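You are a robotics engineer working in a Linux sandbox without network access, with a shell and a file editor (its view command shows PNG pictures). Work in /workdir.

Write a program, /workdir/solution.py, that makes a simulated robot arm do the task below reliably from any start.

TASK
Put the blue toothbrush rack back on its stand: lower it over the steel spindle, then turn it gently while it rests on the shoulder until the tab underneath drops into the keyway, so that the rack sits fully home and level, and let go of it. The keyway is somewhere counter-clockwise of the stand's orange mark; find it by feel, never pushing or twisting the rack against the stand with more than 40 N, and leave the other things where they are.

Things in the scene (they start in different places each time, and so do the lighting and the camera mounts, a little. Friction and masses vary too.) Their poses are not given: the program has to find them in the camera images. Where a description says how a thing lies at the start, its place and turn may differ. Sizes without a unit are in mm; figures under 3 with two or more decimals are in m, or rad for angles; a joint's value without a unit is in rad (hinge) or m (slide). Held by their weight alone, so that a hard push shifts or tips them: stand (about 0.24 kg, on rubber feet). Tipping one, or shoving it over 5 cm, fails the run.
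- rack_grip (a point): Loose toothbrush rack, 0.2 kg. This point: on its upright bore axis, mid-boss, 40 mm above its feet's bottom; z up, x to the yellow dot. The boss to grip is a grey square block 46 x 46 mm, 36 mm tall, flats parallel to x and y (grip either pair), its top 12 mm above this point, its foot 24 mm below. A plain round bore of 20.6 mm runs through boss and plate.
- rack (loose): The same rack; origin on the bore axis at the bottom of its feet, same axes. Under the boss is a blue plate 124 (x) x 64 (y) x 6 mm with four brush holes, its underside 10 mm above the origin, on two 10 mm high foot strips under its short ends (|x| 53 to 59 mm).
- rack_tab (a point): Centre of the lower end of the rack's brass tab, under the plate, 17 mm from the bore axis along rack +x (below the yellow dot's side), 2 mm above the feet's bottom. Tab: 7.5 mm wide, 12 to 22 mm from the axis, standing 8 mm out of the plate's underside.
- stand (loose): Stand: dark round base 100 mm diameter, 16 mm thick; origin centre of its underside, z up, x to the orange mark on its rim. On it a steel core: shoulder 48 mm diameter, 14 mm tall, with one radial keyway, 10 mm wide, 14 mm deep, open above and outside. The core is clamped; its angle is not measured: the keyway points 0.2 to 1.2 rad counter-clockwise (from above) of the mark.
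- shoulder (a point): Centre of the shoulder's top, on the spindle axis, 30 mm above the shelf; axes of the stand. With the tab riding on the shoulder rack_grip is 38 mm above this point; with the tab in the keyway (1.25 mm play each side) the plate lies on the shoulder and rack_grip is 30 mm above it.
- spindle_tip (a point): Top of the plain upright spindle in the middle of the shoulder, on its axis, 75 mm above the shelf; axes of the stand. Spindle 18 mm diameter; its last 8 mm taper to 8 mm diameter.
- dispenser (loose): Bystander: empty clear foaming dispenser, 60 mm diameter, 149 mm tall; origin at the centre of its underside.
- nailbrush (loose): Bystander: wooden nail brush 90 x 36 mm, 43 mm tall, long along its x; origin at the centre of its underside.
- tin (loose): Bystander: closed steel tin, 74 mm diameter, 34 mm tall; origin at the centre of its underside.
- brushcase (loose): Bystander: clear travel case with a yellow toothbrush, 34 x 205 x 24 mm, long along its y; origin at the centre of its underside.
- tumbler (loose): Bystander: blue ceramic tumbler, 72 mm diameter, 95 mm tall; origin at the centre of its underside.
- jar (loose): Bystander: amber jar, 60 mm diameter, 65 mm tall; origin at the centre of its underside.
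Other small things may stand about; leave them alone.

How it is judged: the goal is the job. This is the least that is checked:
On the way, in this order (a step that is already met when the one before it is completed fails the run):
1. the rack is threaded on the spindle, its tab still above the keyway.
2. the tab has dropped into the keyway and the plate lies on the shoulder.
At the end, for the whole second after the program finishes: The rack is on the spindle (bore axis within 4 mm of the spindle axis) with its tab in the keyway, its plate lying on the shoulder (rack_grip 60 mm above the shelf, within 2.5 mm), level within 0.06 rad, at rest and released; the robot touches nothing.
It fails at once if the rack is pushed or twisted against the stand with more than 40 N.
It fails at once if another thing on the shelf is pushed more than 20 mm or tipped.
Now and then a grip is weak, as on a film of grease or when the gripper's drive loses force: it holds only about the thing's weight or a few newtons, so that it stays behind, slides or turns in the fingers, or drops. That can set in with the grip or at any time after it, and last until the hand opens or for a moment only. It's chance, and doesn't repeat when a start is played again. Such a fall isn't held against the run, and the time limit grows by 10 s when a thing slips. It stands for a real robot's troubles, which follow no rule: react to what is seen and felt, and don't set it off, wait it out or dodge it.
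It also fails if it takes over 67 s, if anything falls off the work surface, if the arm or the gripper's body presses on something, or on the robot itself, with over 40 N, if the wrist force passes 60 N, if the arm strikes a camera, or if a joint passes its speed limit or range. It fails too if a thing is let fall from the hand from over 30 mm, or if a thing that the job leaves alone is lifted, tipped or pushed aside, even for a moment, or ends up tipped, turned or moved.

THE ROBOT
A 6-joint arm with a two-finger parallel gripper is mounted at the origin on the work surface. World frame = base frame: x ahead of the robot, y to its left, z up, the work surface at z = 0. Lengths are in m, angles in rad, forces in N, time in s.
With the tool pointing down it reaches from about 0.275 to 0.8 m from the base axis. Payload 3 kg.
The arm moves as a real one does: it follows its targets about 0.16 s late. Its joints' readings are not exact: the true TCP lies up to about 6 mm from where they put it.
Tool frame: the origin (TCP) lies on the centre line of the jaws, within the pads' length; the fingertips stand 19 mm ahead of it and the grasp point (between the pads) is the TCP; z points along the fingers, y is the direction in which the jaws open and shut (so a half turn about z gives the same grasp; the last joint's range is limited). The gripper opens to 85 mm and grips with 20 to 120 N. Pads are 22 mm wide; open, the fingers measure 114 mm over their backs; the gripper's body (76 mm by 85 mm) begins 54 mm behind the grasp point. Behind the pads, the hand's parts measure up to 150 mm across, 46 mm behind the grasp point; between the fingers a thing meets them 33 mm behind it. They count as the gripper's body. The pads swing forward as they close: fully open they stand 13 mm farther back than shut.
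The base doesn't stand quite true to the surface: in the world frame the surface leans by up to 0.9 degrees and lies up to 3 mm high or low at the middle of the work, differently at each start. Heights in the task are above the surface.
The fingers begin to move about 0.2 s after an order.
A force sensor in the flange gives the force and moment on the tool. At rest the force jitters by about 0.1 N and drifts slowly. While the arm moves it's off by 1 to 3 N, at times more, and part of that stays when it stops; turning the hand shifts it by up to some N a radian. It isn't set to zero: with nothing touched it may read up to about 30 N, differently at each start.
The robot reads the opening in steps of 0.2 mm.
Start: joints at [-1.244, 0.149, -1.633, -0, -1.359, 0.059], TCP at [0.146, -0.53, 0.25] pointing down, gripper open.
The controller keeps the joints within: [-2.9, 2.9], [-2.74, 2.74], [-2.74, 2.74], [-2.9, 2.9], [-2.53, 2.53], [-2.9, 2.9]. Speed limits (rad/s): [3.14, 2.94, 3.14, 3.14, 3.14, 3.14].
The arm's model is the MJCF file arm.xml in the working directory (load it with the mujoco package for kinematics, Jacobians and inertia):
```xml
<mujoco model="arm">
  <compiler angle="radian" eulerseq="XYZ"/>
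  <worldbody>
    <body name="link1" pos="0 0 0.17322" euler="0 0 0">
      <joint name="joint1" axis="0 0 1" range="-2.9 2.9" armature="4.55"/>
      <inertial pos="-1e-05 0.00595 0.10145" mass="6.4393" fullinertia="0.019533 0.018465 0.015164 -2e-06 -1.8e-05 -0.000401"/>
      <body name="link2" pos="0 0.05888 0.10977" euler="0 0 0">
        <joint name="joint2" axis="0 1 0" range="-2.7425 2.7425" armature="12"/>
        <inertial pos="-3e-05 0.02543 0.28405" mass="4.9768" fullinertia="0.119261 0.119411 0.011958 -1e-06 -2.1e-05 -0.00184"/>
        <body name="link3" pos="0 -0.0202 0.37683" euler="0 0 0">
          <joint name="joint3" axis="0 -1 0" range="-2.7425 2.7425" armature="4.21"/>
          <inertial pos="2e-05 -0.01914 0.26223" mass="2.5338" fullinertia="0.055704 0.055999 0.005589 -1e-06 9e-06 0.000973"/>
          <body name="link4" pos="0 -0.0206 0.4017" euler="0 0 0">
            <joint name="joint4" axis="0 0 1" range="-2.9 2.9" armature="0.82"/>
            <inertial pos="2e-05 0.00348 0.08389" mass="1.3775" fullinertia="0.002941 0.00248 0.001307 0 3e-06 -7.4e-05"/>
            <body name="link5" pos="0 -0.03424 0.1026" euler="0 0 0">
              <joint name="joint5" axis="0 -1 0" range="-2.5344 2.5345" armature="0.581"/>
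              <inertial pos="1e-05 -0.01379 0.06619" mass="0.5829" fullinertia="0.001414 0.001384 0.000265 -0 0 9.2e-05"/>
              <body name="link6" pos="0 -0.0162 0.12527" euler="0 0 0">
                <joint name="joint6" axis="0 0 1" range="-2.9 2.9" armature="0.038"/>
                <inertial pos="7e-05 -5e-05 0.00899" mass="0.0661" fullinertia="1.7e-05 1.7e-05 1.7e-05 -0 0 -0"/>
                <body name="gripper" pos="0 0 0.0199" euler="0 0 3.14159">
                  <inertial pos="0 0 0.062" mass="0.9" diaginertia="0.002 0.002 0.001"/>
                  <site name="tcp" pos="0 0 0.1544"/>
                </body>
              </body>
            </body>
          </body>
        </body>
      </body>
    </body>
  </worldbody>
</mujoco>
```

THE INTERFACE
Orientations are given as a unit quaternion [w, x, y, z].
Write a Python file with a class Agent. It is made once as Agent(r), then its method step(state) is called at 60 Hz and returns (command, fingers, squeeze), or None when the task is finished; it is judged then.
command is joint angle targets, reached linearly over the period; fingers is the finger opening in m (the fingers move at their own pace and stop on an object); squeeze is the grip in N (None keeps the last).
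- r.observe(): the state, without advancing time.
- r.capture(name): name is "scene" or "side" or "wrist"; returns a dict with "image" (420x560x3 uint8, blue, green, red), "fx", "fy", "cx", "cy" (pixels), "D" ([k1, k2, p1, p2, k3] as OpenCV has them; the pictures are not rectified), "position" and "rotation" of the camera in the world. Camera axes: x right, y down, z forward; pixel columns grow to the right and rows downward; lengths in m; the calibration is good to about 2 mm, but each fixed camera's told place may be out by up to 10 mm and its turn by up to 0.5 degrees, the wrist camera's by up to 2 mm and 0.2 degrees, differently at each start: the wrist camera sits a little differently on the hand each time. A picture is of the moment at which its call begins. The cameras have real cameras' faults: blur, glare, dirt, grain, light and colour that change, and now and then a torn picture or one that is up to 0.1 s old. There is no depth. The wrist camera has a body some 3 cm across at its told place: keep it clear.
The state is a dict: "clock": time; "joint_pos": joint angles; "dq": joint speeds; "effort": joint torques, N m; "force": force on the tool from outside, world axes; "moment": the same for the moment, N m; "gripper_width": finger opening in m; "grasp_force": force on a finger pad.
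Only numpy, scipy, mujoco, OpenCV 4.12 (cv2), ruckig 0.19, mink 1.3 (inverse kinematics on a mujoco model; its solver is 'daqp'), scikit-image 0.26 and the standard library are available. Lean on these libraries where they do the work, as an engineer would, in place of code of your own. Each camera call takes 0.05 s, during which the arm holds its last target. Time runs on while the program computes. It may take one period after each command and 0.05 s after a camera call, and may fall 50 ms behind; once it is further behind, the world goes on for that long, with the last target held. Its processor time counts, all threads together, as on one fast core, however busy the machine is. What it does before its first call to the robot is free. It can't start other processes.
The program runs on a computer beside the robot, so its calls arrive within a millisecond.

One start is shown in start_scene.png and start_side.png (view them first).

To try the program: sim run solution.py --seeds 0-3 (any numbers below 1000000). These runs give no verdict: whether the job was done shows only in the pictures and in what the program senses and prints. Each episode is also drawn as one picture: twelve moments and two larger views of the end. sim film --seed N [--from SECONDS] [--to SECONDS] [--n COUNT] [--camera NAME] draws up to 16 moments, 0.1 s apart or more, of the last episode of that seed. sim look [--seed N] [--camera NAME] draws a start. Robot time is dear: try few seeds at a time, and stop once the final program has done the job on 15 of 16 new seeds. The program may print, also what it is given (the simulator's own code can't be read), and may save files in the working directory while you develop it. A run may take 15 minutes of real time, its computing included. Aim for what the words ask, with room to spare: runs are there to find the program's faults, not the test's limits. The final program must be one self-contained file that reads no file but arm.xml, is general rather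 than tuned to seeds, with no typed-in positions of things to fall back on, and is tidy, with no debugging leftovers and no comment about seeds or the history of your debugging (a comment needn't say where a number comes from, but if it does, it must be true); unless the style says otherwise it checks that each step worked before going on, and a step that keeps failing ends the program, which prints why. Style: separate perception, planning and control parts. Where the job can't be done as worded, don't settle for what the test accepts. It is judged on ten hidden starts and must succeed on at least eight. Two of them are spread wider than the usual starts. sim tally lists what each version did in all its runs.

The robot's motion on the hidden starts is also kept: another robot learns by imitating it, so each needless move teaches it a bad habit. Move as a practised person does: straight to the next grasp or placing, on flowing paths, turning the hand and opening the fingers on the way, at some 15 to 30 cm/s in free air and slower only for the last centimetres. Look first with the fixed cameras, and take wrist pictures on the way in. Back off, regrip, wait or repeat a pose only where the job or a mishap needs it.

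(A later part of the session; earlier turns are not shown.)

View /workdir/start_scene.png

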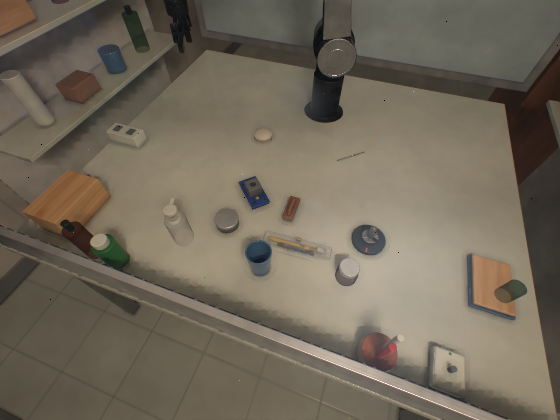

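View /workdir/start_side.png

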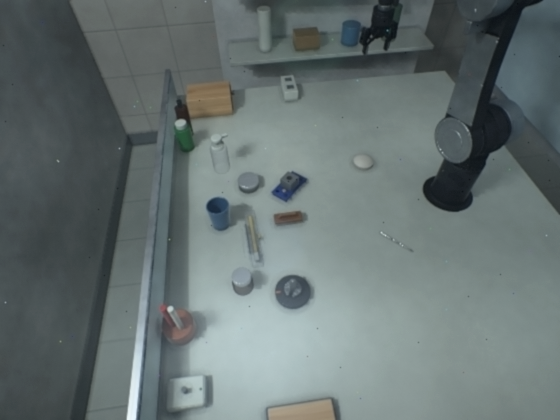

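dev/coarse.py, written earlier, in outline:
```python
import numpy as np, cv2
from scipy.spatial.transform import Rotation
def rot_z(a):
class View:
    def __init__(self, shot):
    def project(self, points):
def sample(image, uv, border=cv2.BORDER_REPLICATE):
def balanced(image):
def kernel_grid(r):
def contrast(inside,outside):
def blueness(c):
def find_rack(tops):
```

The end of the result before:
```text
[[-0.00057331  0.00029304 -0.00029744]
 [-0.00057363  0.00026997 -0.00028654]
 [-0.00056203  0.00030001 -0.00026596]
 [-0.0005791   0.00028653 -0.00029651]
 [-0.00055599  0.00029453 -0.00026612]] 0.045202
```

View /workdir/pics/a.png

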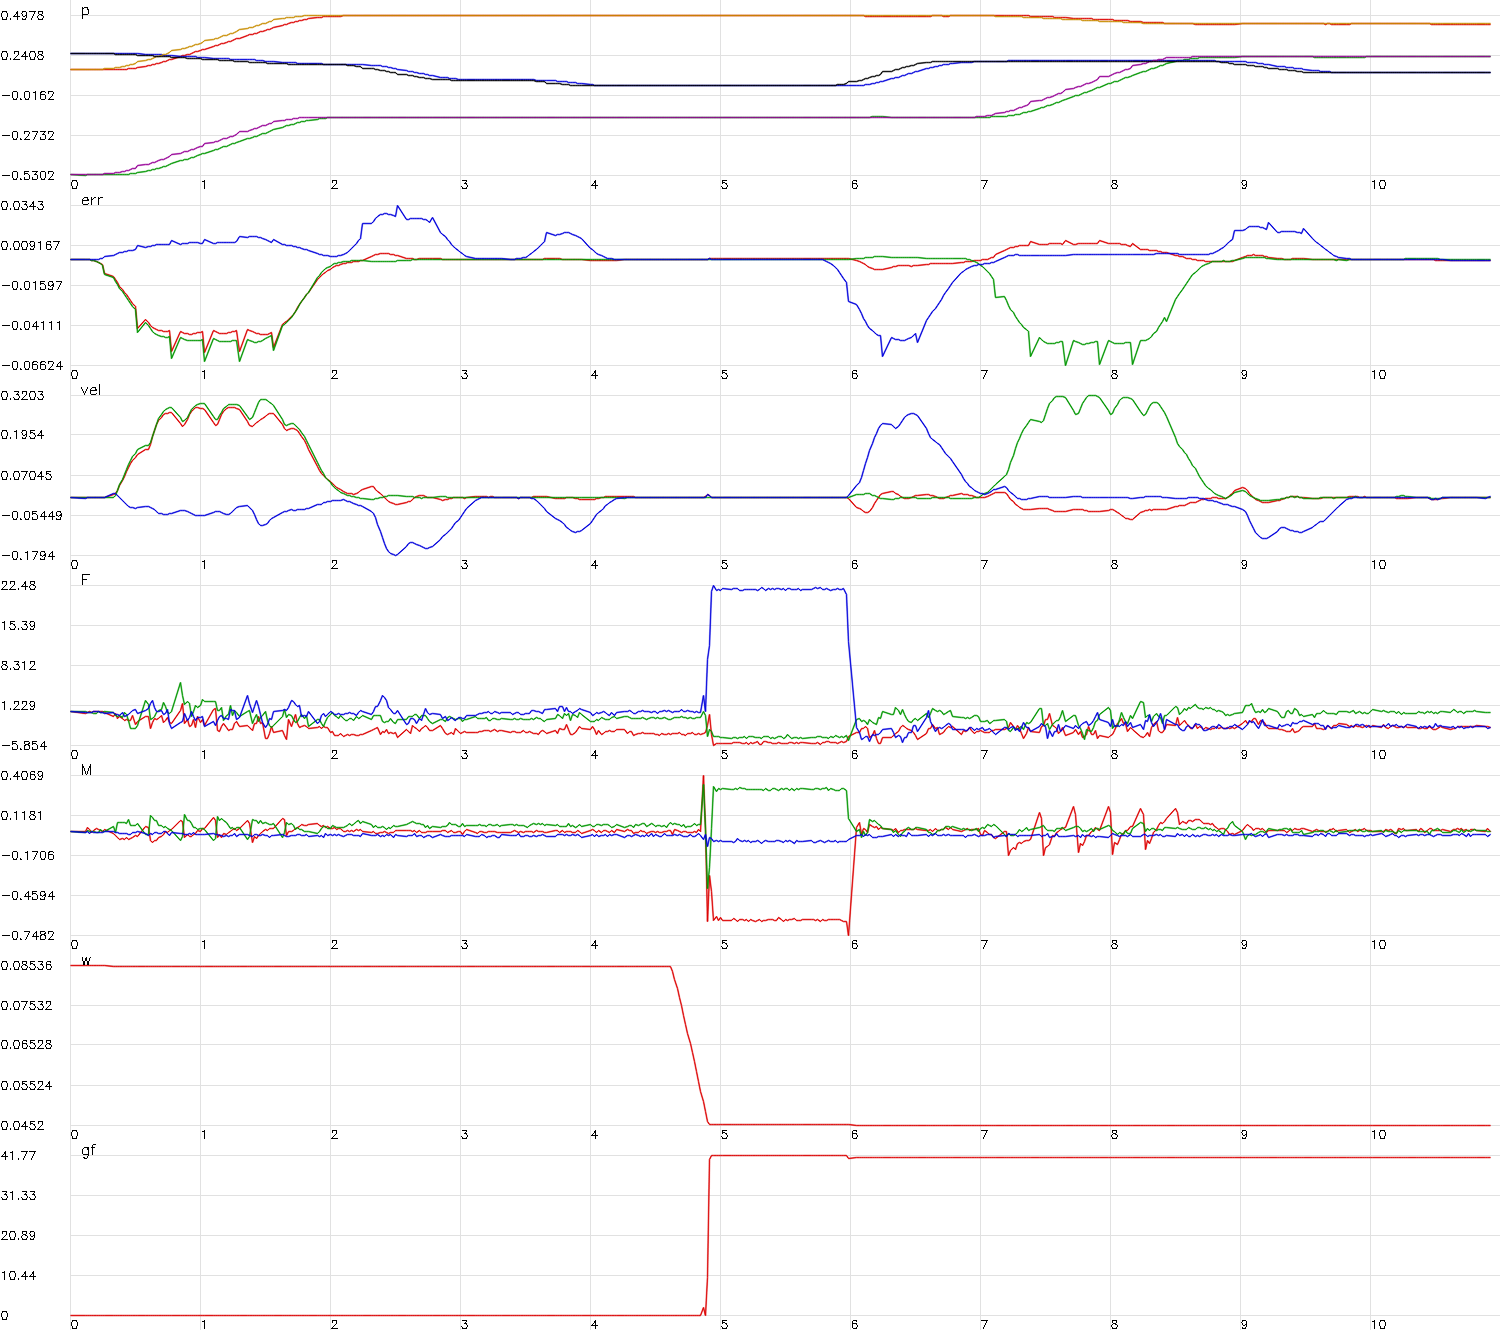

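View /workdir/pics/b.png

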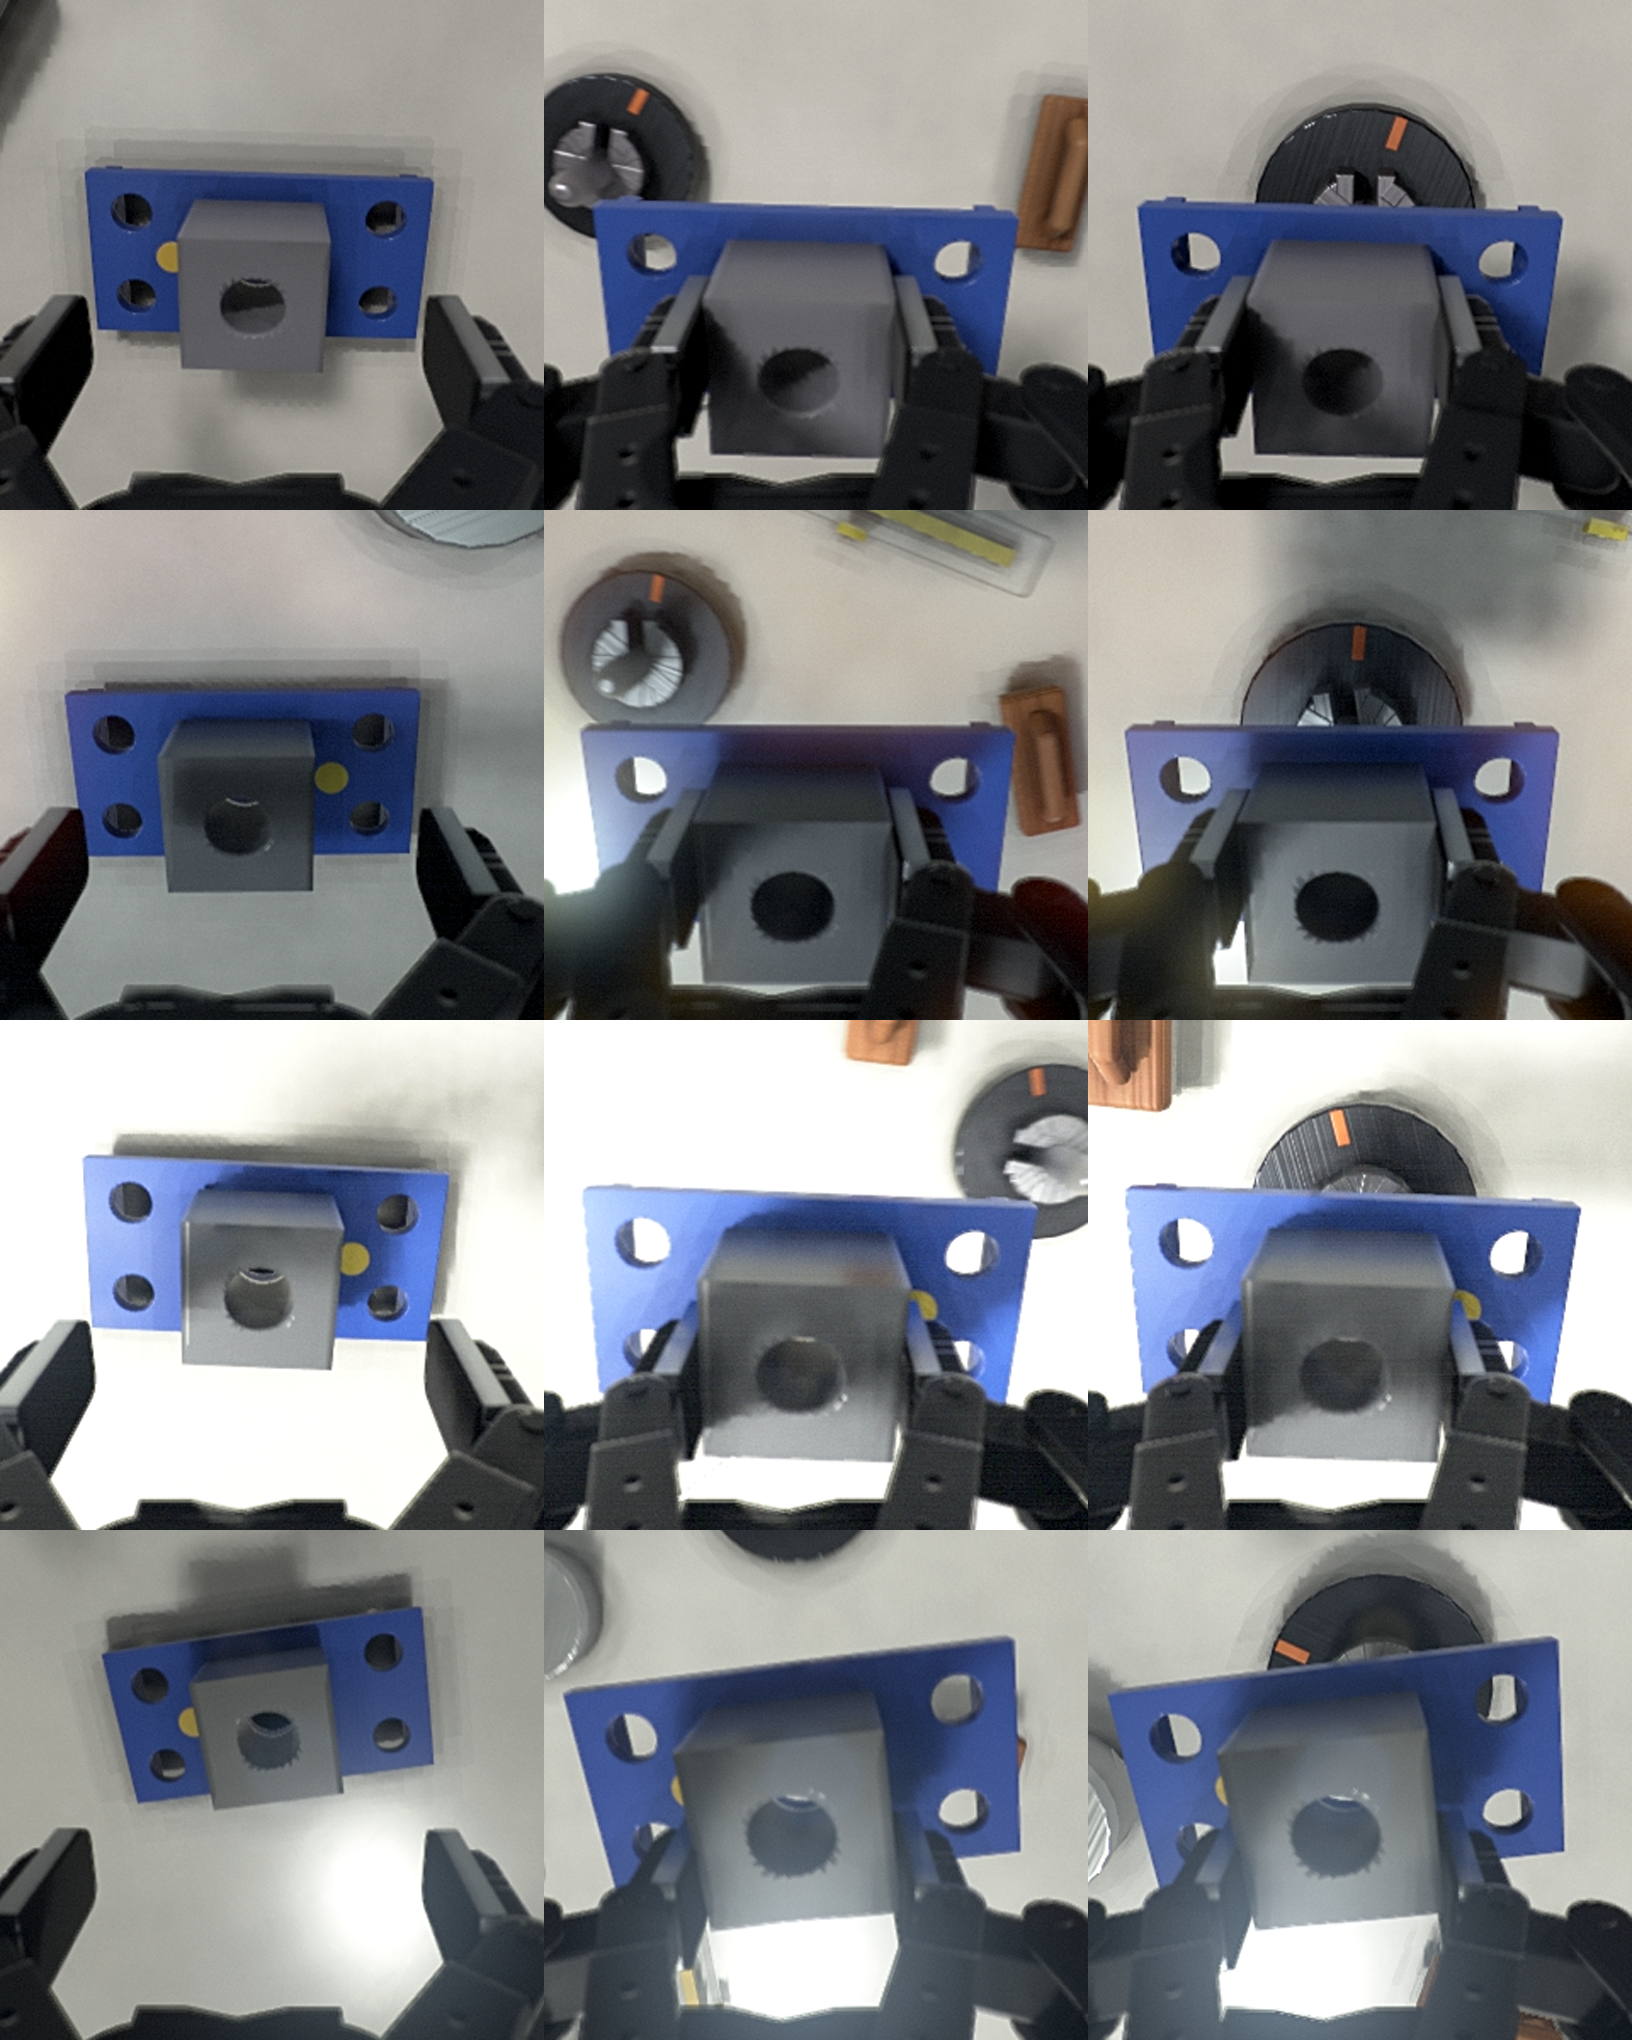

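```bash
cd /workdir; cat > dev/fit.py <<'E'
from coarse import *
from dataclasses import dataclass
PLATE=(np.array([-.062,-.032,.010]),np.array([.062,.032,.016]))
BOSS=(np.array([-.023,-.023,.016]),np.array([.023,.023,.052]))
@dataclass
class Pose:
    p: np.ndarray
    R: np.ndarray
    def __matmul__(self,o): return Pose(self.p+self.R@o.p,self.R@o.R)
    def inverse(self): return Pose(-self.R.T@self.p,self.R.T)
    def apply(self,x): return x@self.R.T+self.p
    def local(self,x): return (x-self.p)@self.R
    def nudged(self,d): return Pose(self.p+d[:3],Rotation.from_rotvec(d[3:]).as_matrix()@self.R)
    @property
    def yaw(self): return np.arctan2(self.R[1,0],self.R[0,0])
BLUE,DARK,LIGHT,ANY,NOT_BLUE=range(5)
def segment(a,b,outward,n,kind):
    s=np.linspace(.06,.94,n)[:,None];a,b=np.array(a),np.array(b)
    return a+(b-a)*s,np.tile((b-a)/np.linalg.norm(b-a),(n,1)),np.tile(outward,(n,1)),np.full(n,kind)
def circle(radius,z,n,kind):
    a=np.arange(n)*2*np.pi/n;out=np.c_[np.cos(a),np.sin(a),0*a]
    return out*radius+[0,0,z],np.c_[-out[:,1],out[:,0],0*a],out,np.full(n,kind)
def blocked(eye,points,boxes):
    ray=points-eye;ray=np.where(np.abs(ray)<1e-9,1e-9,ray);hit=np.zeros(len(points),bool)
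    for lo,hi in boxes:
        a,b=(lo-eye)/ray,(hi-eye)/ray
        enter,leave=np.minimum(a,b).max(1),np.maximum(a,b).min(1)
        hit|=(enter<leave)&(enter<1)&(leave>0)
    return hit
def grown(box,m): return box[0]-m,box[1]+m
def join(parts): return [np.concatenate(x) for x in zip(*parts)]
def rack_edges(eye):
    plate,boss=[],[]
    for axis in (0,1):
        for sign in (-1,1):
            out=np.eye(3)[axis]*sign;along=np.eye(3)[1-axis];up=np.eye(3)[2]
            half,length=PLATE[1][axis],PLATE[1][1-axis]
            z=PLATE[0][2] if eye@out>half else PLATE[1][2]
            if axis==1 and eye@out>half: length=.054
            mid=out*half+up*z
            plate.append(segment(mid-along*length,mid+along*length,out,(14,22)[axis],BLUE))
            half=BOSS[1][0];facing=eye@out>half
            mid=out*half+up*BOSS[0 if facing else 1][2]
            boss.append(segment(mid-along*half,mid+along*half,out,8,NOT_BLUE if facing else ANY))
    plate=join(plate);seen=~blocked(eye,plate[0],[grown(BOSS,.002)])
    return join([[x[seen] for x in plate],*boss,circle(.0103,BOSS[1][2],20,DARK)])
def stand_edges(eye):
    p,t,o,k=circle(.05,.016,72,DARK)
    p[(eye-p)[:,0]*o[:,0]+(eye-p)[:,1]*o[:,1]>0,2]=BASE_LOW
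    s=circle(.024,.030,24,LIGHT)
    e=join([(p,t,o,k),s])
    seen=~blocked(eye,e[0],[(np.array([-.01,-.01,.031]),np.array([.01,.01,.076]))])
    return [x[seen] for x in e]
BASE_LOW=0.002
def hand_boxes(w):
    h=w/2;B=[(np.array([-.04,-.045,-.12]),np.array([.04,.045,-.052]))]
    for s in (1,-1):
        for x,y0,y1,z0,z1 in ((.013,h-.001,h+.014,-.03,.019),(.021,h-.008,.08,-.07,-.020)):
            B.append((np.array([-x,min(s*y0,s*y1),z0]),np.array([x,max(s*y0,s*y1),z1])))
    return B
STEP=.5
class Edges:
    def __init__(self,view,pose,model,screens,reach):
        P,T,O,K=model(pose.local(view.position))
        P,T,O=pose.apply(P),T@pose.R.T,O@pose.R.T
        uv=view.project(P);h,w=view.image.shape[:2]
        seen=(uv>4).all(1)&(uv<[w-5,h-5]).all(1)
        for frame,boxes in screens: seen&=~blocked(frame.local(view.position),frame.local(P),boxes)
        self.count=int(seen.sum())
        if self.count<12: return
        P,T,O,K,uv=P[seen],T[seen],O[seen],K[seen],uv[seen]
        D=np.stack([view.project(P+1e-4*a)-uv for a in np.eye(3)],-1)/1e-4
        t=np.einsum('nij,nj->ni',D,T);t/=np.linalg.norm(t,axis=1,keepdims=True)
        n=np.c_[t[:,1],-t[:,0]];n*=np.sign(np.einsum('ni,nij,nj->n',n,D,O))[:,None]
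        g=np.einsum('ni,nij->nj',n,D)
        self.J=np.c_[g,np.cross(P-pose.p,g)]
        s=np.arange(-reach-1,reach+1+STEP/2,STEP)
        line=uv[:,None]+s[:,None]*n[:,None]
        c=sum(sample(view.smooth,line+a*t[:,None]) for a in (-1.2,0,1.2))/3
        grad=(c[:,4:]-c[:,:-4])/(view.level)
        grey=grad.mean(2);blue=grad[...,0]-grad[...,1:].mean(2)
        r=np.choose(K[:,None],[-blue,grey,-grey,np.abs(grad).max(2),blue])
        self.response=np.maximum(r,0);self.offsets=s[2:-2];self.uv=uv;self.n=n;self.K=K
    def vote(self,moves):
        idx=np.rint((moves@self.J.T-self.offsets[0])/STEP).astype(int).clip(0,len(self.offsets)-1)
        r=self.response/(self.response+.15)
        return moves[r[np.arange(self.count),idx].sum(1).argmax()]
    def peaks(self):
        r=self.response;i=np.arange(self.count)
        j=(r*np.exp(-.5*(self.offsets/2.5)**2)).argmax(1).clip(1,r.shape[1]-2)
        for _ in range(2):
            j=(j+np.where(r[i,j+1]>r[i,j],1,np.where(r[i,j-1]>r[i,j],-1,0))).clip(1,r.shape[1]-2)
        a,b,c=r[i,j-1],r[i,j],r[i,j+1]
        ok=(b>=a)&(b>=c)&(b>.03)
        return self.offsets[j]+STEP*.5*(a-c)/np.minimum(a-2*b+c,-1e-6)*ok,ok*b/(b+.08)
def grid(*axes): return np.stack(np.meshgrid(*axes,indexing='ij'),-1).reshape(-1,len(axes))
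def fit(view,guess,model,screens,search,sigma):
    pose=guess
    for span in search:
        e=Edges(view,pose,model,screens,int(6+view.focal[0]/np.linalg.norm(view.position-pose.p)*(1.5*span[0]+.06*span[5])))
        if e.count<12: return None
        pose=pose.nudged(e.vote(grid(*[np.linspace(-s,s,n) if s else [0.] for s,n in zip(span,(15,15,5,3,3,7))])))
    prior=np.diag(1/np.square(sigma))
    for _ in range(3):
        e=Edges(view,pose,model,screens,4)
        if e.count<12: return None
        off,strength=e.peaks();d=np.zeros(6)
        away=np.r_[pose.p-guess.p,Rotation.from_matrix(pose.R@guess.R.T).as_rotvec()]
        for scale in (1.5,1.,.6,.6):
            res=off-e.J@d;w=strength/(1+(res/scale)**2)**2/PIX**2
            H=e.J.T@(e.J*w[:,None]);d=np.linalg.solve(H+prior,e.J.T@(w*off)-prior@away)
        pose=pose.nudged(d)
    good=(strength>0)&(np.abs(off-e.J@d)<.8)
    e.good=good;e.off=off
    return pose,H,good.mean(),int(good.sum()),e
PIX=1.0
def prep(v):
    v.smooth=cv2.GaussianBlur(v.image.astype(np.float32),(0,0),.6);v.level=float(np.median(v.image[:280:8,::8]))+5
    return v
def draw(v,e,im=None,S=3):
    if im is None: im=cv2.resize(v.image,None,fx=S,fy=S,interpolation=cv2.INTER_CUBIC)
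    for u,g,o,n in zip(e.uv,e.good,e.off,e.n):
        cv2.circle(im,tuple(np.rint((u+.5)*S-.5).astype(int).tolist()),1,(0,255,0) if g else (0,0,255),-1)
    return im
E
cat > dev/v6.py <<'E'
from fit import *
import pickle,glob,mujoco,time,sys
np.set_printoptions(precision=2,suppress=True,linewidth=170)
m=mujoco.MjModel.from_xml_path('arm.xml');d=mujoco.MjData(m)
def fk(q):
    d.qpos[:]=q;mujoco.mj_kinematics(m,d);return Pose(d.site_xpos[0].copy(),d.site_xmat[0].reshape(3,3).copy())
tiles=[]
for f in sorted(glob.glob('data/p1_*')):
    log,pics,info=pickle.load(open(f,'rb'));print(f)
    r,s=info[:2];rack=Pose(np.array([r[1],r[2],0]),rot_z(r[3]));stand=Pose(np.array([s[1],s[2],0]),np.eye(3));held=None;keep={}
    for p,st in pics:
        v=prep(View(p));T=fk(st['joint_pos']);hb=(T,hand_boxes(st['gripper_width']));t0=time.process_time()
        vel=np.linalg.norm(fk(st['joint_pos']+st['dq']*.01).p-T.p)*100
        line='%.1f v%.2f z%.3f '%(st['clock'],vel,T.p[2])
        if st['gripper_width']>.06:
            o=fit(v,rack,rack_edges,[hb],[(.02,.02,0,0,0,.2),(.005,.005,.008,0,0,.04)],[.02,.02,.01,.02,.02,.2])
            if o: line+='rack %s %s q%.2f %d'%(o[0].p*1e3,Rotation.from_matrix(o[0].R).as_euler('xyz',True),o[2],o[3]);last=o[0];keep[0]=(v,o[4]) if T.p[2]>.075 else keep[0]
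        else:
            if held is None: held=T.inverse()@last
            o=fit(v,T@held,rack_edges,[hb],[(.007,.007,.004,0,0,.1)],[.01,.01,.01,.1,.1,.1])
            held=T.inverse()@o[0];im=draw(v,o[4])
            line+='held %s %s q%.2f %d'%(held.p*1e3,Rotation.from_matrix(np.diag([1,-1,-1])@held.R).as_euler('xyz',True),o[2],o[3])
            o=fit(v,stand,stand_edges,[hb,(o[0],[grown(PLATE,.003),grown(BOSS,.003)])],[(.02,.02,0,0,0,0),(.005,.005,.008,0,0,0)],[.02,.02,.01,.005,.005,.001])
            if o:
                line+=' stand %s q%.2f %d'%(o[0].p*1e3,o[2],o[3]);draw(v,o[4],im)
                if o[3]>40 and (1 not in keep or o[3]>keep[1][2]): keep[1]=(im,0,o[3])
        print(line,'%.0fms'%((time.process_time()-t0)*1e3))
    tiles.append(np.hstack([x[300:1150,400:1300] for x in (draw(*keep[0]),keep[1][0] if 1 in keep else im,im)]))
cv2.imwrite('pics/a.png',cv2.resize(np.vstack(tiles),None,fx=.65,fy=.65,interpolation=cv2.INTER_AREA))
E
OMP_NUM_THREADS=1 python dev/v6.py
```

View /workdir/pics/a.png

```text
data/p1_159493.pkl
0.3 v0.00 z0.250  3ms
0.5 v0.21 z0.247  2ms
0.8 v0.39 z0.237  2ms
1.0 v0.41 z0.224  2ms
1.3 v0.40 z0.212 rack [ 483.32 -161.18   -9.41] [ -0.72  -0.36 128.19] q0.72 74 70ms
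1.6 v0.40 z0.197 rack [ 482.37 -163.06   -8.45] [ -0.09  -0.05 128.19] q0.74 84 65ms
1.8 v0.23 z0.186 rack [ 482.09 -163.78   -8.78] [ -0.24  -0.   128.21] q0.88 94 52ms
2.2 v0.04 z0.179 rack [ 482.04 -164.33   -8.94] [ -0.23  -0.04 128.27] q0.96 108 54ms
2.5 v0.18 z0.150 rack [ 482.01 -164.35   -8.88] [ -0.16  -0.04 128.27] q0.94 106 56ms
2.8 v0.16 z0.109 rack [ 482.13 -164.31   -8.5 ] [ -0.2   -0.04 128.24] q0.99 77 44ms
3.0 v0.03 z0.082 rack [ 482.27 -164.24   -8.25] [ -0.21  -0.02 128.26] q1.00 54 37ms
3.3 v0.00 z0.080 rack [ 482.26 -164.22   -8.19] [ -0.15   0.01 128.2 ] q1.00 52 35ms
3.7 v0.04 z0.078 rack [ 482.22 -164.25   -8.2 ] [  0.01  -0.   128.2 ] q1.00 47 35ms
3.9 v0.10 z0.056 rack [ 482.27 -164.27   -8.09] [  0.07  -0.03 128.26] q1.00 39 31ms
4.2 v0.01 z0.042 rack [ 482.35 -164.22   -7.91] [  0.02   0.04 128.27] q1.00 36 35ms
5.0 v0.00 z0.042 held [-12.5   -1.14  50.45] [-0.15 -0.03 88.48] q1.00 39 53ms
5.6 v0.00 z0.042 held [-12.46  -1.14  50.5 ] [-0.34 -0.06 88.44] q1.00 39 51ms
6.0 v0.00 z0.042 held [-12.41  -1.15  50.62] [-0.51 -0.05 88.47] q1.00 39 38ms
6.2 v0.24 z0.072 held [-12.04  -1.23  50.91] [-1.22  0.14 88.55] q1.00 40 44ms
6.5 v0.26 z0.137 held [-11.83  -1.18  50.94] [-1.67  0.2  88.58] q1.00 40 48ms
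6.8 v0.11 z0.185 held [-11.7   -1.17  50.89] [-1.88  0.33 88.63] q1.00 40 46ms
7.1 v0.05 z0.199 held [-11.63  -1.14  50.8 ] [-1.95  0.53 88.69] q1.00 40 43ms
7.4 v0.25 z0.202 held [-11.68  -1.21  51.04] [-2.03  0.53 88.68] q1.00 40 42ms
7.7 v0.32 z0.203 held [-11.62  -1.24  51.09] [-2.17  0.7  88.71] q1.00 40 stand [425.93 223.67  -2.2 ] q0.77 24 62ms
7.9 v0.32 z0.203 held [-11.56  -1.21  51.11] [-2.35  0.73 88.85] q1.00 40 stand [423.63 228.68 -12.95] q0.67 56 71ms
8.2 v0.32 z0.203 held [-11.15  -1.28  51.19] [-3.51  0.77 88.61] q1.00 40 stand [424.35 227.31 -12.5 ] q0.73 49 68ms
8.4 v0.26 z0.204 held [-10.96   7.77  51.2 ] [-2.55  0.52 89.27] q1.00 41 stand [424.8  226.69 -12.67] q0.77 40 94ms
8.9 v0.04 z0.199 held [-10.71  -0.01  48.29] [-2.07  0.14 88.56] q0.90 35 stand [425.39 226.02  -9.55] q0.93 51 66ms
9.2 v0.13 z0.178 held [-11.56  -1.15  50.93] [-2.22  0.49 88.69] q1.00 40 stand [425.47 226.03  -9.5 ] q0.91 43 63ms
9.5 v0.11 z0.149 held [-11.57  -1.13  50.97] [-2.24  0.54 88.79] q1.00 40 stand [425.46 225.96 -10.08] q0.93 39 63ms
9.8 v0.03 z0.130 held [-11.59  -1.12  50.87] [-2.1   0.75 88.85] q1.00 40 stand [425.42 225.94 -10.26] q0.92 35 73ms
10.0 v0.00 z0.128 held [-11.63  -1.08  50.75] [-2.02  0.99 88.92] q1.00 40 stand [425.46 225.91  -9.97] q0.92 33 65ms
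10.3 v0.00 z0.128 held [-11.55  -1.14  50.83] [-2.13  0.98 88.92] q1.00 40 stand [425.5  225.91 -10.  ] q0.92 33 82ms
10.6 v0.00 z0.128 held [-11.56  -1.12  50.83] [-2.12  1.01 88.92] q1.00 40 stand [425.47 225.95  -9.93] q0.89 33 81ms
10.8 v0.00 z0.128 held [-11.52  -1.16  50.86] [-2.24  0.93 88.9 ] q1.00 40 stand [425.46 225.95 -10.39] q0.89 34 69ms
data/p1_183562.pkl
0.3 v0.00 z0.250  3ms
0.5 v0.21 z0.247  3ms
0.8 v0.40 z0.236  3ms
1.0 v0.41 z0.225  2ms
1.3 v0.41 z0.214 rack [ 548.72 -185.74    2.08] [  0.3    0.47 135.11] q0.70 40 41ms
1.6 v0.41 z0.200 rack [ 548.23 -183.85   -4.51] [ -0.86  -0.42 135.43] q0.72 75 54ms
1.8 v0.29 z0.188 rack [ 547.32 -186.02   -4.12] [ -0.07  -0.57 135.27] q0.86 97 58ms
2.3 v0.04 z0.179 rack [ 547.07 -187.03   -4.33] [  0.65  -0.63 135.3 ] q0.94 106 58ms
2.6 v0.18 z0.151 rack [ 547.12 -186.98   -4.03] [  0.41  -0.69 135.32] q0.88 92 59ms
2.8 v0.16 z0.109 rack [ 546.94 -187.21   -3.62] [  0.84  -0.53 135.43] q0.88 58 48ms
3.1 v0.03 z0.082 rack [ 547.24 -187.09   -3.57] [  0.13  -0.53 135.85] q0.89 41 46ms
3.4 v0.00 z0.080 rack [ 546.79 -187.44   -3.69] [  0.01  -0.53 135.58] q0.72 34 43ms
3.7 v0.05 z0.078 rack [ 546.96 -186.89   -3.55] [  0.06  -0.69 134.66] q0.82 36 43ms
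4.0 v0.11 z0.056 rack [ 547.54 -186.61   -3.36] [ -0.02   0.01 135.6 ] q1.00 37 40ms
4.2 v0.01 z0.042 rack [ 547.65 -186.46   -3.28] [ -0.01   0.02 135.58] q1.00 36 39ms
5.1 v0.00 z0.042 held [-13.49  -2.93  46.18] [-0.91  0.03 89.96] q1.00 38 49ms
5.7 v0.00 z0.042 held [-13.57  -2.97  46.26] [-0.86 -0.18 89.79] q1.00 38 47ms
6.0 v0.00 z0.042 held [-13.43  -2.94  46.38] [-1.23 -0.13 89.91] q1.00 38 48ms
6.3 v0.24 z0.072 held [-13.44  -2.83  46.43] [-1.36 -0.39 89.94] q0.95 36 49ms
6.6 v0.26 z0.137 held [-13.63  -2.83  46.19] [-0.83 -0.78 89.71] q0.92 35 48ms
6.8 v0.12 z0.186 held [-13.7   -2.91  46.16] [-0.59 -1.02 89.45] q0.92 35 45ms
7.2 v0.05 z0.199 held [-13.66  -2.89  46.13] [-0.57 -1.15 89.47] q0.92 35 43ms
7.4 v0.25 z0.203 held [-13.89  -2.97  46.03] [ 0.04 -1.18 89.41] q0.87 33 43ms
7.7 v0.31 z0.203 held [-13.88  -2.93  45.91] [ 0.33 -1.27 89.45] q0.74 28 46ms
8.0 v0.31 z0.204 held [-22.08  -2.7   42.95] [-0.74 -1.83 90.95] q0.64 14 stand [571.52 259.6   -1.57] q0.47 16 64ms
8.2 v0.32 z0.205 held [-21.89  -2.72  43.01] [-0.79 -2.53 92.85] q0.52 12 stand [560.03 269.11  -8.24] q0.76 65 66ms
8.5 v0.32 z0.205 held [-14.75  -2.21  45.61] [ 0.4  -2.41 90.39] q0.51 19 stand [561.43 268.11  -6.31] q0.66 48 73ms
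8.8 v0.20 z0.205 held [-13.87  -2.88  45.76] [ 0.38 -1.72 89.21] q0.76 29 stand [566.62 264.85   5.09] q0.43 26 75ms
9.2 v0.03 z0.200 held [-13.79  -2.82  45.79] [ 0.1  -1.49 89.32] q0.82 31 stand [566.98 265.52   5.16] q0.45 26 73ms
9.5 v0.13 z0.178 held [-13.75  -2.83  45.8 ] [ 0.1  -1.35 89.39] q0.84 32 stand [571.94 263.69 -10.93] q0.34 20 70ms
9.7 v0.11 z0.149 held [-13.74  -2.89  45.93] [-0.05 -1.25 89.28] q0.79 30 stand [560.99 267.89  -1.3 ] q0.71 30 76ms
10.0 v0.03 z0.130 held [-13.71  -2.85  45.93] [-0.19 -1.19 89.43] q0.84 32 stand [561.26 267.94   2.  ] q0.76 26 69ms
10.3 v0.00 z0.128 held [-13.58  -2.49  45.92] [-0.22 -1.07 89.44] q0.87 33 stand [561.28 267.91   2.16] q0.76 26 70ms
10.5 v0.00 z0.128 held [-13.67  -2.78  45.88] [-0.13 -1.11 89.55] q0.84 32 stand [561.14 267.91   1.18] q0.76 26 69ms
10.8 v0.00 z0.128 held [-13.65  -2.85  45.92] [-0.28 -1.08 89.52] q0.87 33 stand [561.22 267.86   1.71] q0.76 26 74ms
11.1 v0.00 z0.128 held [-13.62  -2.9   45.93] [-0.3  -0.79 89.44] q0.82 31 stand [561.18 267.92   1.58] q0.74 25 65ms
data/p1_189449.pkl
0.3 v0.00 z0.250  2ms
0.5 v0.13 z0.248  2ms
0.8 v0.32 z0.243  2ms
1.0 v0.35 z0.236  2ms
1.3 v0.34 z0.229  3ms
1.6 v0.34 z0.221  2ms
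1.8 v0.34 z0.214  2ms
2.1 v0.34 z0.206 rack [449.89 197.05   0.73] [-0.08  0.07 87.28] q0.89 25 31ms
2.4 v0.34 z0.198 rack [449.37 193.66   0.62] [ 0.3   0.28 87.2 ] q0.86 93 54ms
2.6 v0.34 z0.191 rack [449.39 192.04   0.14] [-0.22  0.23 87.1 ] q0.71 80 51ms
2.9 v0.23 z0.184 rack [449.01 191.37  -0.32] [ 0.29 -0.35 87.18] q0.80 90 52ms
3.4 v0.04 z0.178 rack [448.87 191.07  -0.23] [ 0.32 -0.31 87.28] q0.85 96 52ms
3.6 v0.17 z0.150 rack [448.97 190.9   -0.02] [ 0.26 -0.33 87.34] q0.83 93 53ms
3.9 v0.16 z0.110 rack [448.51 190.74   0.54] [ 0.68 -0.36 87.15] q0.74 59 43ms
4.2 v0.04 z0.082 rack [448.39 190.56   0.57] [ 0.58 -0.37 87.11] q0.70 46 42ms
4.4 v0.00 z0.080 rack [448.85 190.45   0.55] [ 0.36 -0.33 87.74] q0.71 46 41ms
4.8 v0.04 z0.078 rack [448.96 190.36   0.58] [ 0.34 -0.34 87.85] q0.73 47 41ms
5.0 v0.10 z0.056 rack [449.15 190.18   0.55] [ 0.09 -0.38 87.99] q0.74 35 40ms
5.3 v0.01 z0.042 rack [449.35 190.35   0.43] [-0.01 -0.35 87.3 ] q0.98 42 38ms
6.1 v0.00 z0.042 held [ 0.42 -0.28 41.76] [ 0.27 -0.29 87.72] q0.96 43 47ms
6.8 v0.00 z0.042 held [ 0.41 -0.28 41.84] [ 0.08 -0.39 87.63] q0.98 44 48ms
7.1 v0.00 z0.042 held [ 0.47 -0.3  41.9 ] [-0.04 -0.37 87.66] q0.98 44 50ms
7.4 v0.23 z0.072 held [ 0.31 -0.14 42.05] [ 0.25 -0.15 87.98] q0.91 41 48ms
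7.6 v0.26 z0.137 held [-0.24 -0.28 42.28] [ 1.   -0.15 87.88] q0.80 36 stand [483.12 -48.81  -1.55] q1.00 23 68ms
7.9 v0.11 z0.185 held [-0.68 -0.23 47.19] [ 1.55 -0.23 87.76] q0.82 41 stand [482.68 -50.6   -5.29] q0.85 40 72ms
8.2 v0.03 z0.198 held [-0.31 -0.33 42.09] [ 1.03 -0.21 87.63] q0.76 34 stand [482.64 -50.66  -5.84] q0.91 51 72ms
8.5 v0.25 z0.203 held [-0.55 -0.25 42.33] [ 1.6   0.02 87.75] q0.76 34 stand [482.11 -50.83  -7.67] q0.84 71 75ms
8.8 v0.32 z0.203 held [-0.7  -0.23 42.16] [ 1.96 -0.14 87.99] q0.73 33 stand [481.62 -49.37  -7.91] q0.73 53 74ms
9.0 v0.26 z0.203 held [-0.69 -0.08 41.86] [ 2.27 -0.16 88.48] q0.78 35 stand [481.44 -47.99  -6.66] q0.85 45 69ms
9.5 v0.02 z0.199 held [-0.09 -0.1  41.91] [ 1.22 -0.22 88.36] q0.71 32 stand [481.48 -46.85  -4.49] q0.74 35 63ms
9.8 v0.13 z0.178 held [-1.21  2.55 40.39] [ 0.23 -0.34 87.88] q0.46 19 stand [481.51 -46.77  -3.4 ] q0.72 31 70ms
10.1 v0.11 z0.149 held [-0.01 -0.1  42.  ] [ 0.98 -0.22 88.41] q0.73 33 stand [481.06 -46.66   0.97] q0.82 28 71ms
10.3 v0.03 z0.130 held [-0.1  -0.13 41.92] [ 1.07 -0.19 88.39] q0.76 34 stand [480.97 -46.69   2.51] q0.87 26 62ms
10.6 v0.00 z0.128 held [ 0.25 -0.2  42.14] [ 0.35 -0.19 88.14] q0.71 32 stand [481.13 -46.62   4.23] q0.92 24 67ms
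10.9 v0.00 z0.128 held [ 0.19 -0.15 42.1 ] [ 0.48 -0.24 88.28] q0.76 34 stand [481.21 -46.63   4.98] q0.96 25 73ms
11.1 v0.01 z0.128 held [ 0.39 -0.25 42.25] [ 0.06 -0.23 87.91] q0.82 37 stand [481.14 -46.66   4.21] q0.92 24 74ms
11.4 v0.00 z0.128 held [ 0.42 -0.24 42.29] [-0.1  -0.22 87.91] q0.80 36 stand [481.18 -46.66   5.24] q0.89 24 75ms
data/p1_261497.pkl
0.3 v0.00 z0.250  3ms
0.5 v0.13 z0.248  3ms
0.8 v0.32 z0.243  3ms
1.0 v0.35 z0.238  3ms
1.3 v0.34 z0.231  3ms
1.6 v0.35 z0.224  3ms
1.8 v0.34 z0.217  3ms
2.1 v0.34 z0.210  3ms
2.4 v0.34 z0.203  3ms
2.6 v0.35 z0.197  3ms
2.9 v0.35 z0.191 rack [490.7  253.39  -3.42] [ -0.04   0.02 151.96] q0.77 27 35ms
3.2 v0.22 z0.184 rack [490.41 253.32  -3.97] [ -0.08  -0.34 153.37] q0.88 99 62ms
3.6 v0.03 z0.178 rack [490.6  253.3   -4.02] [ -0.27  -0.38 153.41] q0.89 101 65ms
3.9 v0.18 z0.151 rack [490.56 253.26  -3.96] [ -0.25  -0.39 153.38] q0.88 99 62ms
4.1 v0.16 z0.109 rack [490.53 253.23  -3.6 ] [ -0.37  -0.37 153.48] q0.92 104 62ms
4.4 v0.03 z0.082 rack [490.63 253.46  -3.16] [ -0.79  -0.32 153.44] q0.84 76 55ms
4.7 v0.00 z0.080 rack [490.64 253.49  -3.11] [ -0.85  -0.32 153.41] q0.86 77 55ms
5.0 v0.04 z0.078 rack [490.65 253.49  -3.08] [ -0.88  -0.3  153.41] q0.86 74 54ms
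5.3 v0.10 z0.056 rack [490.72 253.62  -2.95] [ -1.08  -0.33 153.38] q0.88 58 48ms
5.5 v0.01 z0.042 rack [490.74 253.65  -2.99] [ -0.49  -0.35 153.37] q0.75 41 46ms
6.4 v0.00 z0.042 held [ 9.89 -1.55 45.15] [ -1.3   -0.43 -82.8 ] q0.82 49 55ms
7.0 v0.00 z0.042 held [ 9.94 -1.55 45.17] [ -1.28  -0.41 -82.8 ] q0.82 49 55ms
7.3 v0.00 z0.042 held [ 9.79 -1.55 45.13] [ -1.44  -0.42 -82.85] q0.82 49 52ms
7.6 v0.24 z0.072 held [ 9.87 -1.63 45.45] [ -0.98  -0.31 -82.87] q0.68 41 54ms
7.9 v0.26 z0.137 held [10.81 -1.7  45.46] [ -0.33  -0.3  -82.89] q0.77 46 55ms
8.1 v0.11 z0.186 held [11.05 -1.69 45.42] [ -0.13  -0.29 -82.79] q0.85 52 55ms
8.5 v0.03 z0.199 held [11.04 -1.69 45.35] [ -0.06  -0.26 -82.79] q0.75 46 54ms
8.7 v0.25 z0.203 held [10.93 -1.76 45.3 ] [ -0.27  -0.23 -82.91] q0.80 48 49ms
9.0 v0.31 z0.203 held [10.95 -1.77 45.35] [ -0.22  -0.18 -82.77] q0.84 51 54ms
9.3 v0.32 z0.203 held [10.5  -1.71 45.26] [ -0.67  -0.19 -82.88] q0.77 46 53ms
9.5 v0.32 z0.204 held [10.63 -1.62 45.48] [ -0.45  -0.13 -82.34] q0.79 48 stand [ 537.35 -201.71   -0.05] q0.86 19 71ms
9.8 v0.32 z0.204 held [10.3  -1.61 45.33] [ -0.79  -0.15 -82.56] q0.75 45 stand [ 539.11 -203.    -12.29] q0.78 67 78ms
10.1 v0.21 z0.204 held [10.38 -0.86 45.16] [ -0.47  -1.02 -83.68] q0.14 6 stand [ 538.82 -202.05  -11.76] q0.84 47 72ms
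10.5 v0.03 z0.199 held [ 9.93 -1.63 45.22] [ -1.25  -0.16 -82.93] q0.77 46 stand [ 538.61 -201.44  -10.05] q0.93 41 76ms
10.8 v0.13 z0.178 held [ 9.81 -1.65 45.21] [ -1.34  -0.18 -83.  ] q0.80 48 stand [ 538.76 -201.44  -11.05] q0.85 34 77ms
11.1 v0.11 z0.149 held [ 9.85 -1.66 45.21] [ -1.36  -0.15 -82.97] q0.78 47 stand [ 538.6  -201.13   -4.49] q0.85 28 68ms
11.3 v0.03 z0.130 held [ 9.93 -1.68 45.16] [ -1.32  -0.13 -82.96] q0.77 46 stand [ 538.63 -201.06   -3.1 ] q0.82 23 66ms
11.6 v0.00 z0.128 held [ 9.85 -1.66 45.08] [ -1.47  -0.13 -83.02] q0.75 45 stand [ 538.67 -201.     -4.82] q0.86 24 66ms
11.8 v0.00 z0.128 held [ 9.9  -1.68 45.14] [ -1.39  -0.12 -82.97] q0.77 46 stand [ 538.65 -201.04   -4.37] q0.89 25 70ms
12.1 v0.01 z0.128 held [ 9.88 -1.69 45.12] [ -1.42  -0.14 -82.98] q0.77 46 stand [ 538.62 -201.05   -3.79] q0.86 24 70ms
12.4 v0.00 z0.128 held [ 9.81 -1.7  45.09] [ -1.51  -0.14 -83.05] q0.75 45 stand [ 538.61 -201.03   -4.03] q0.86 24 66ms
```

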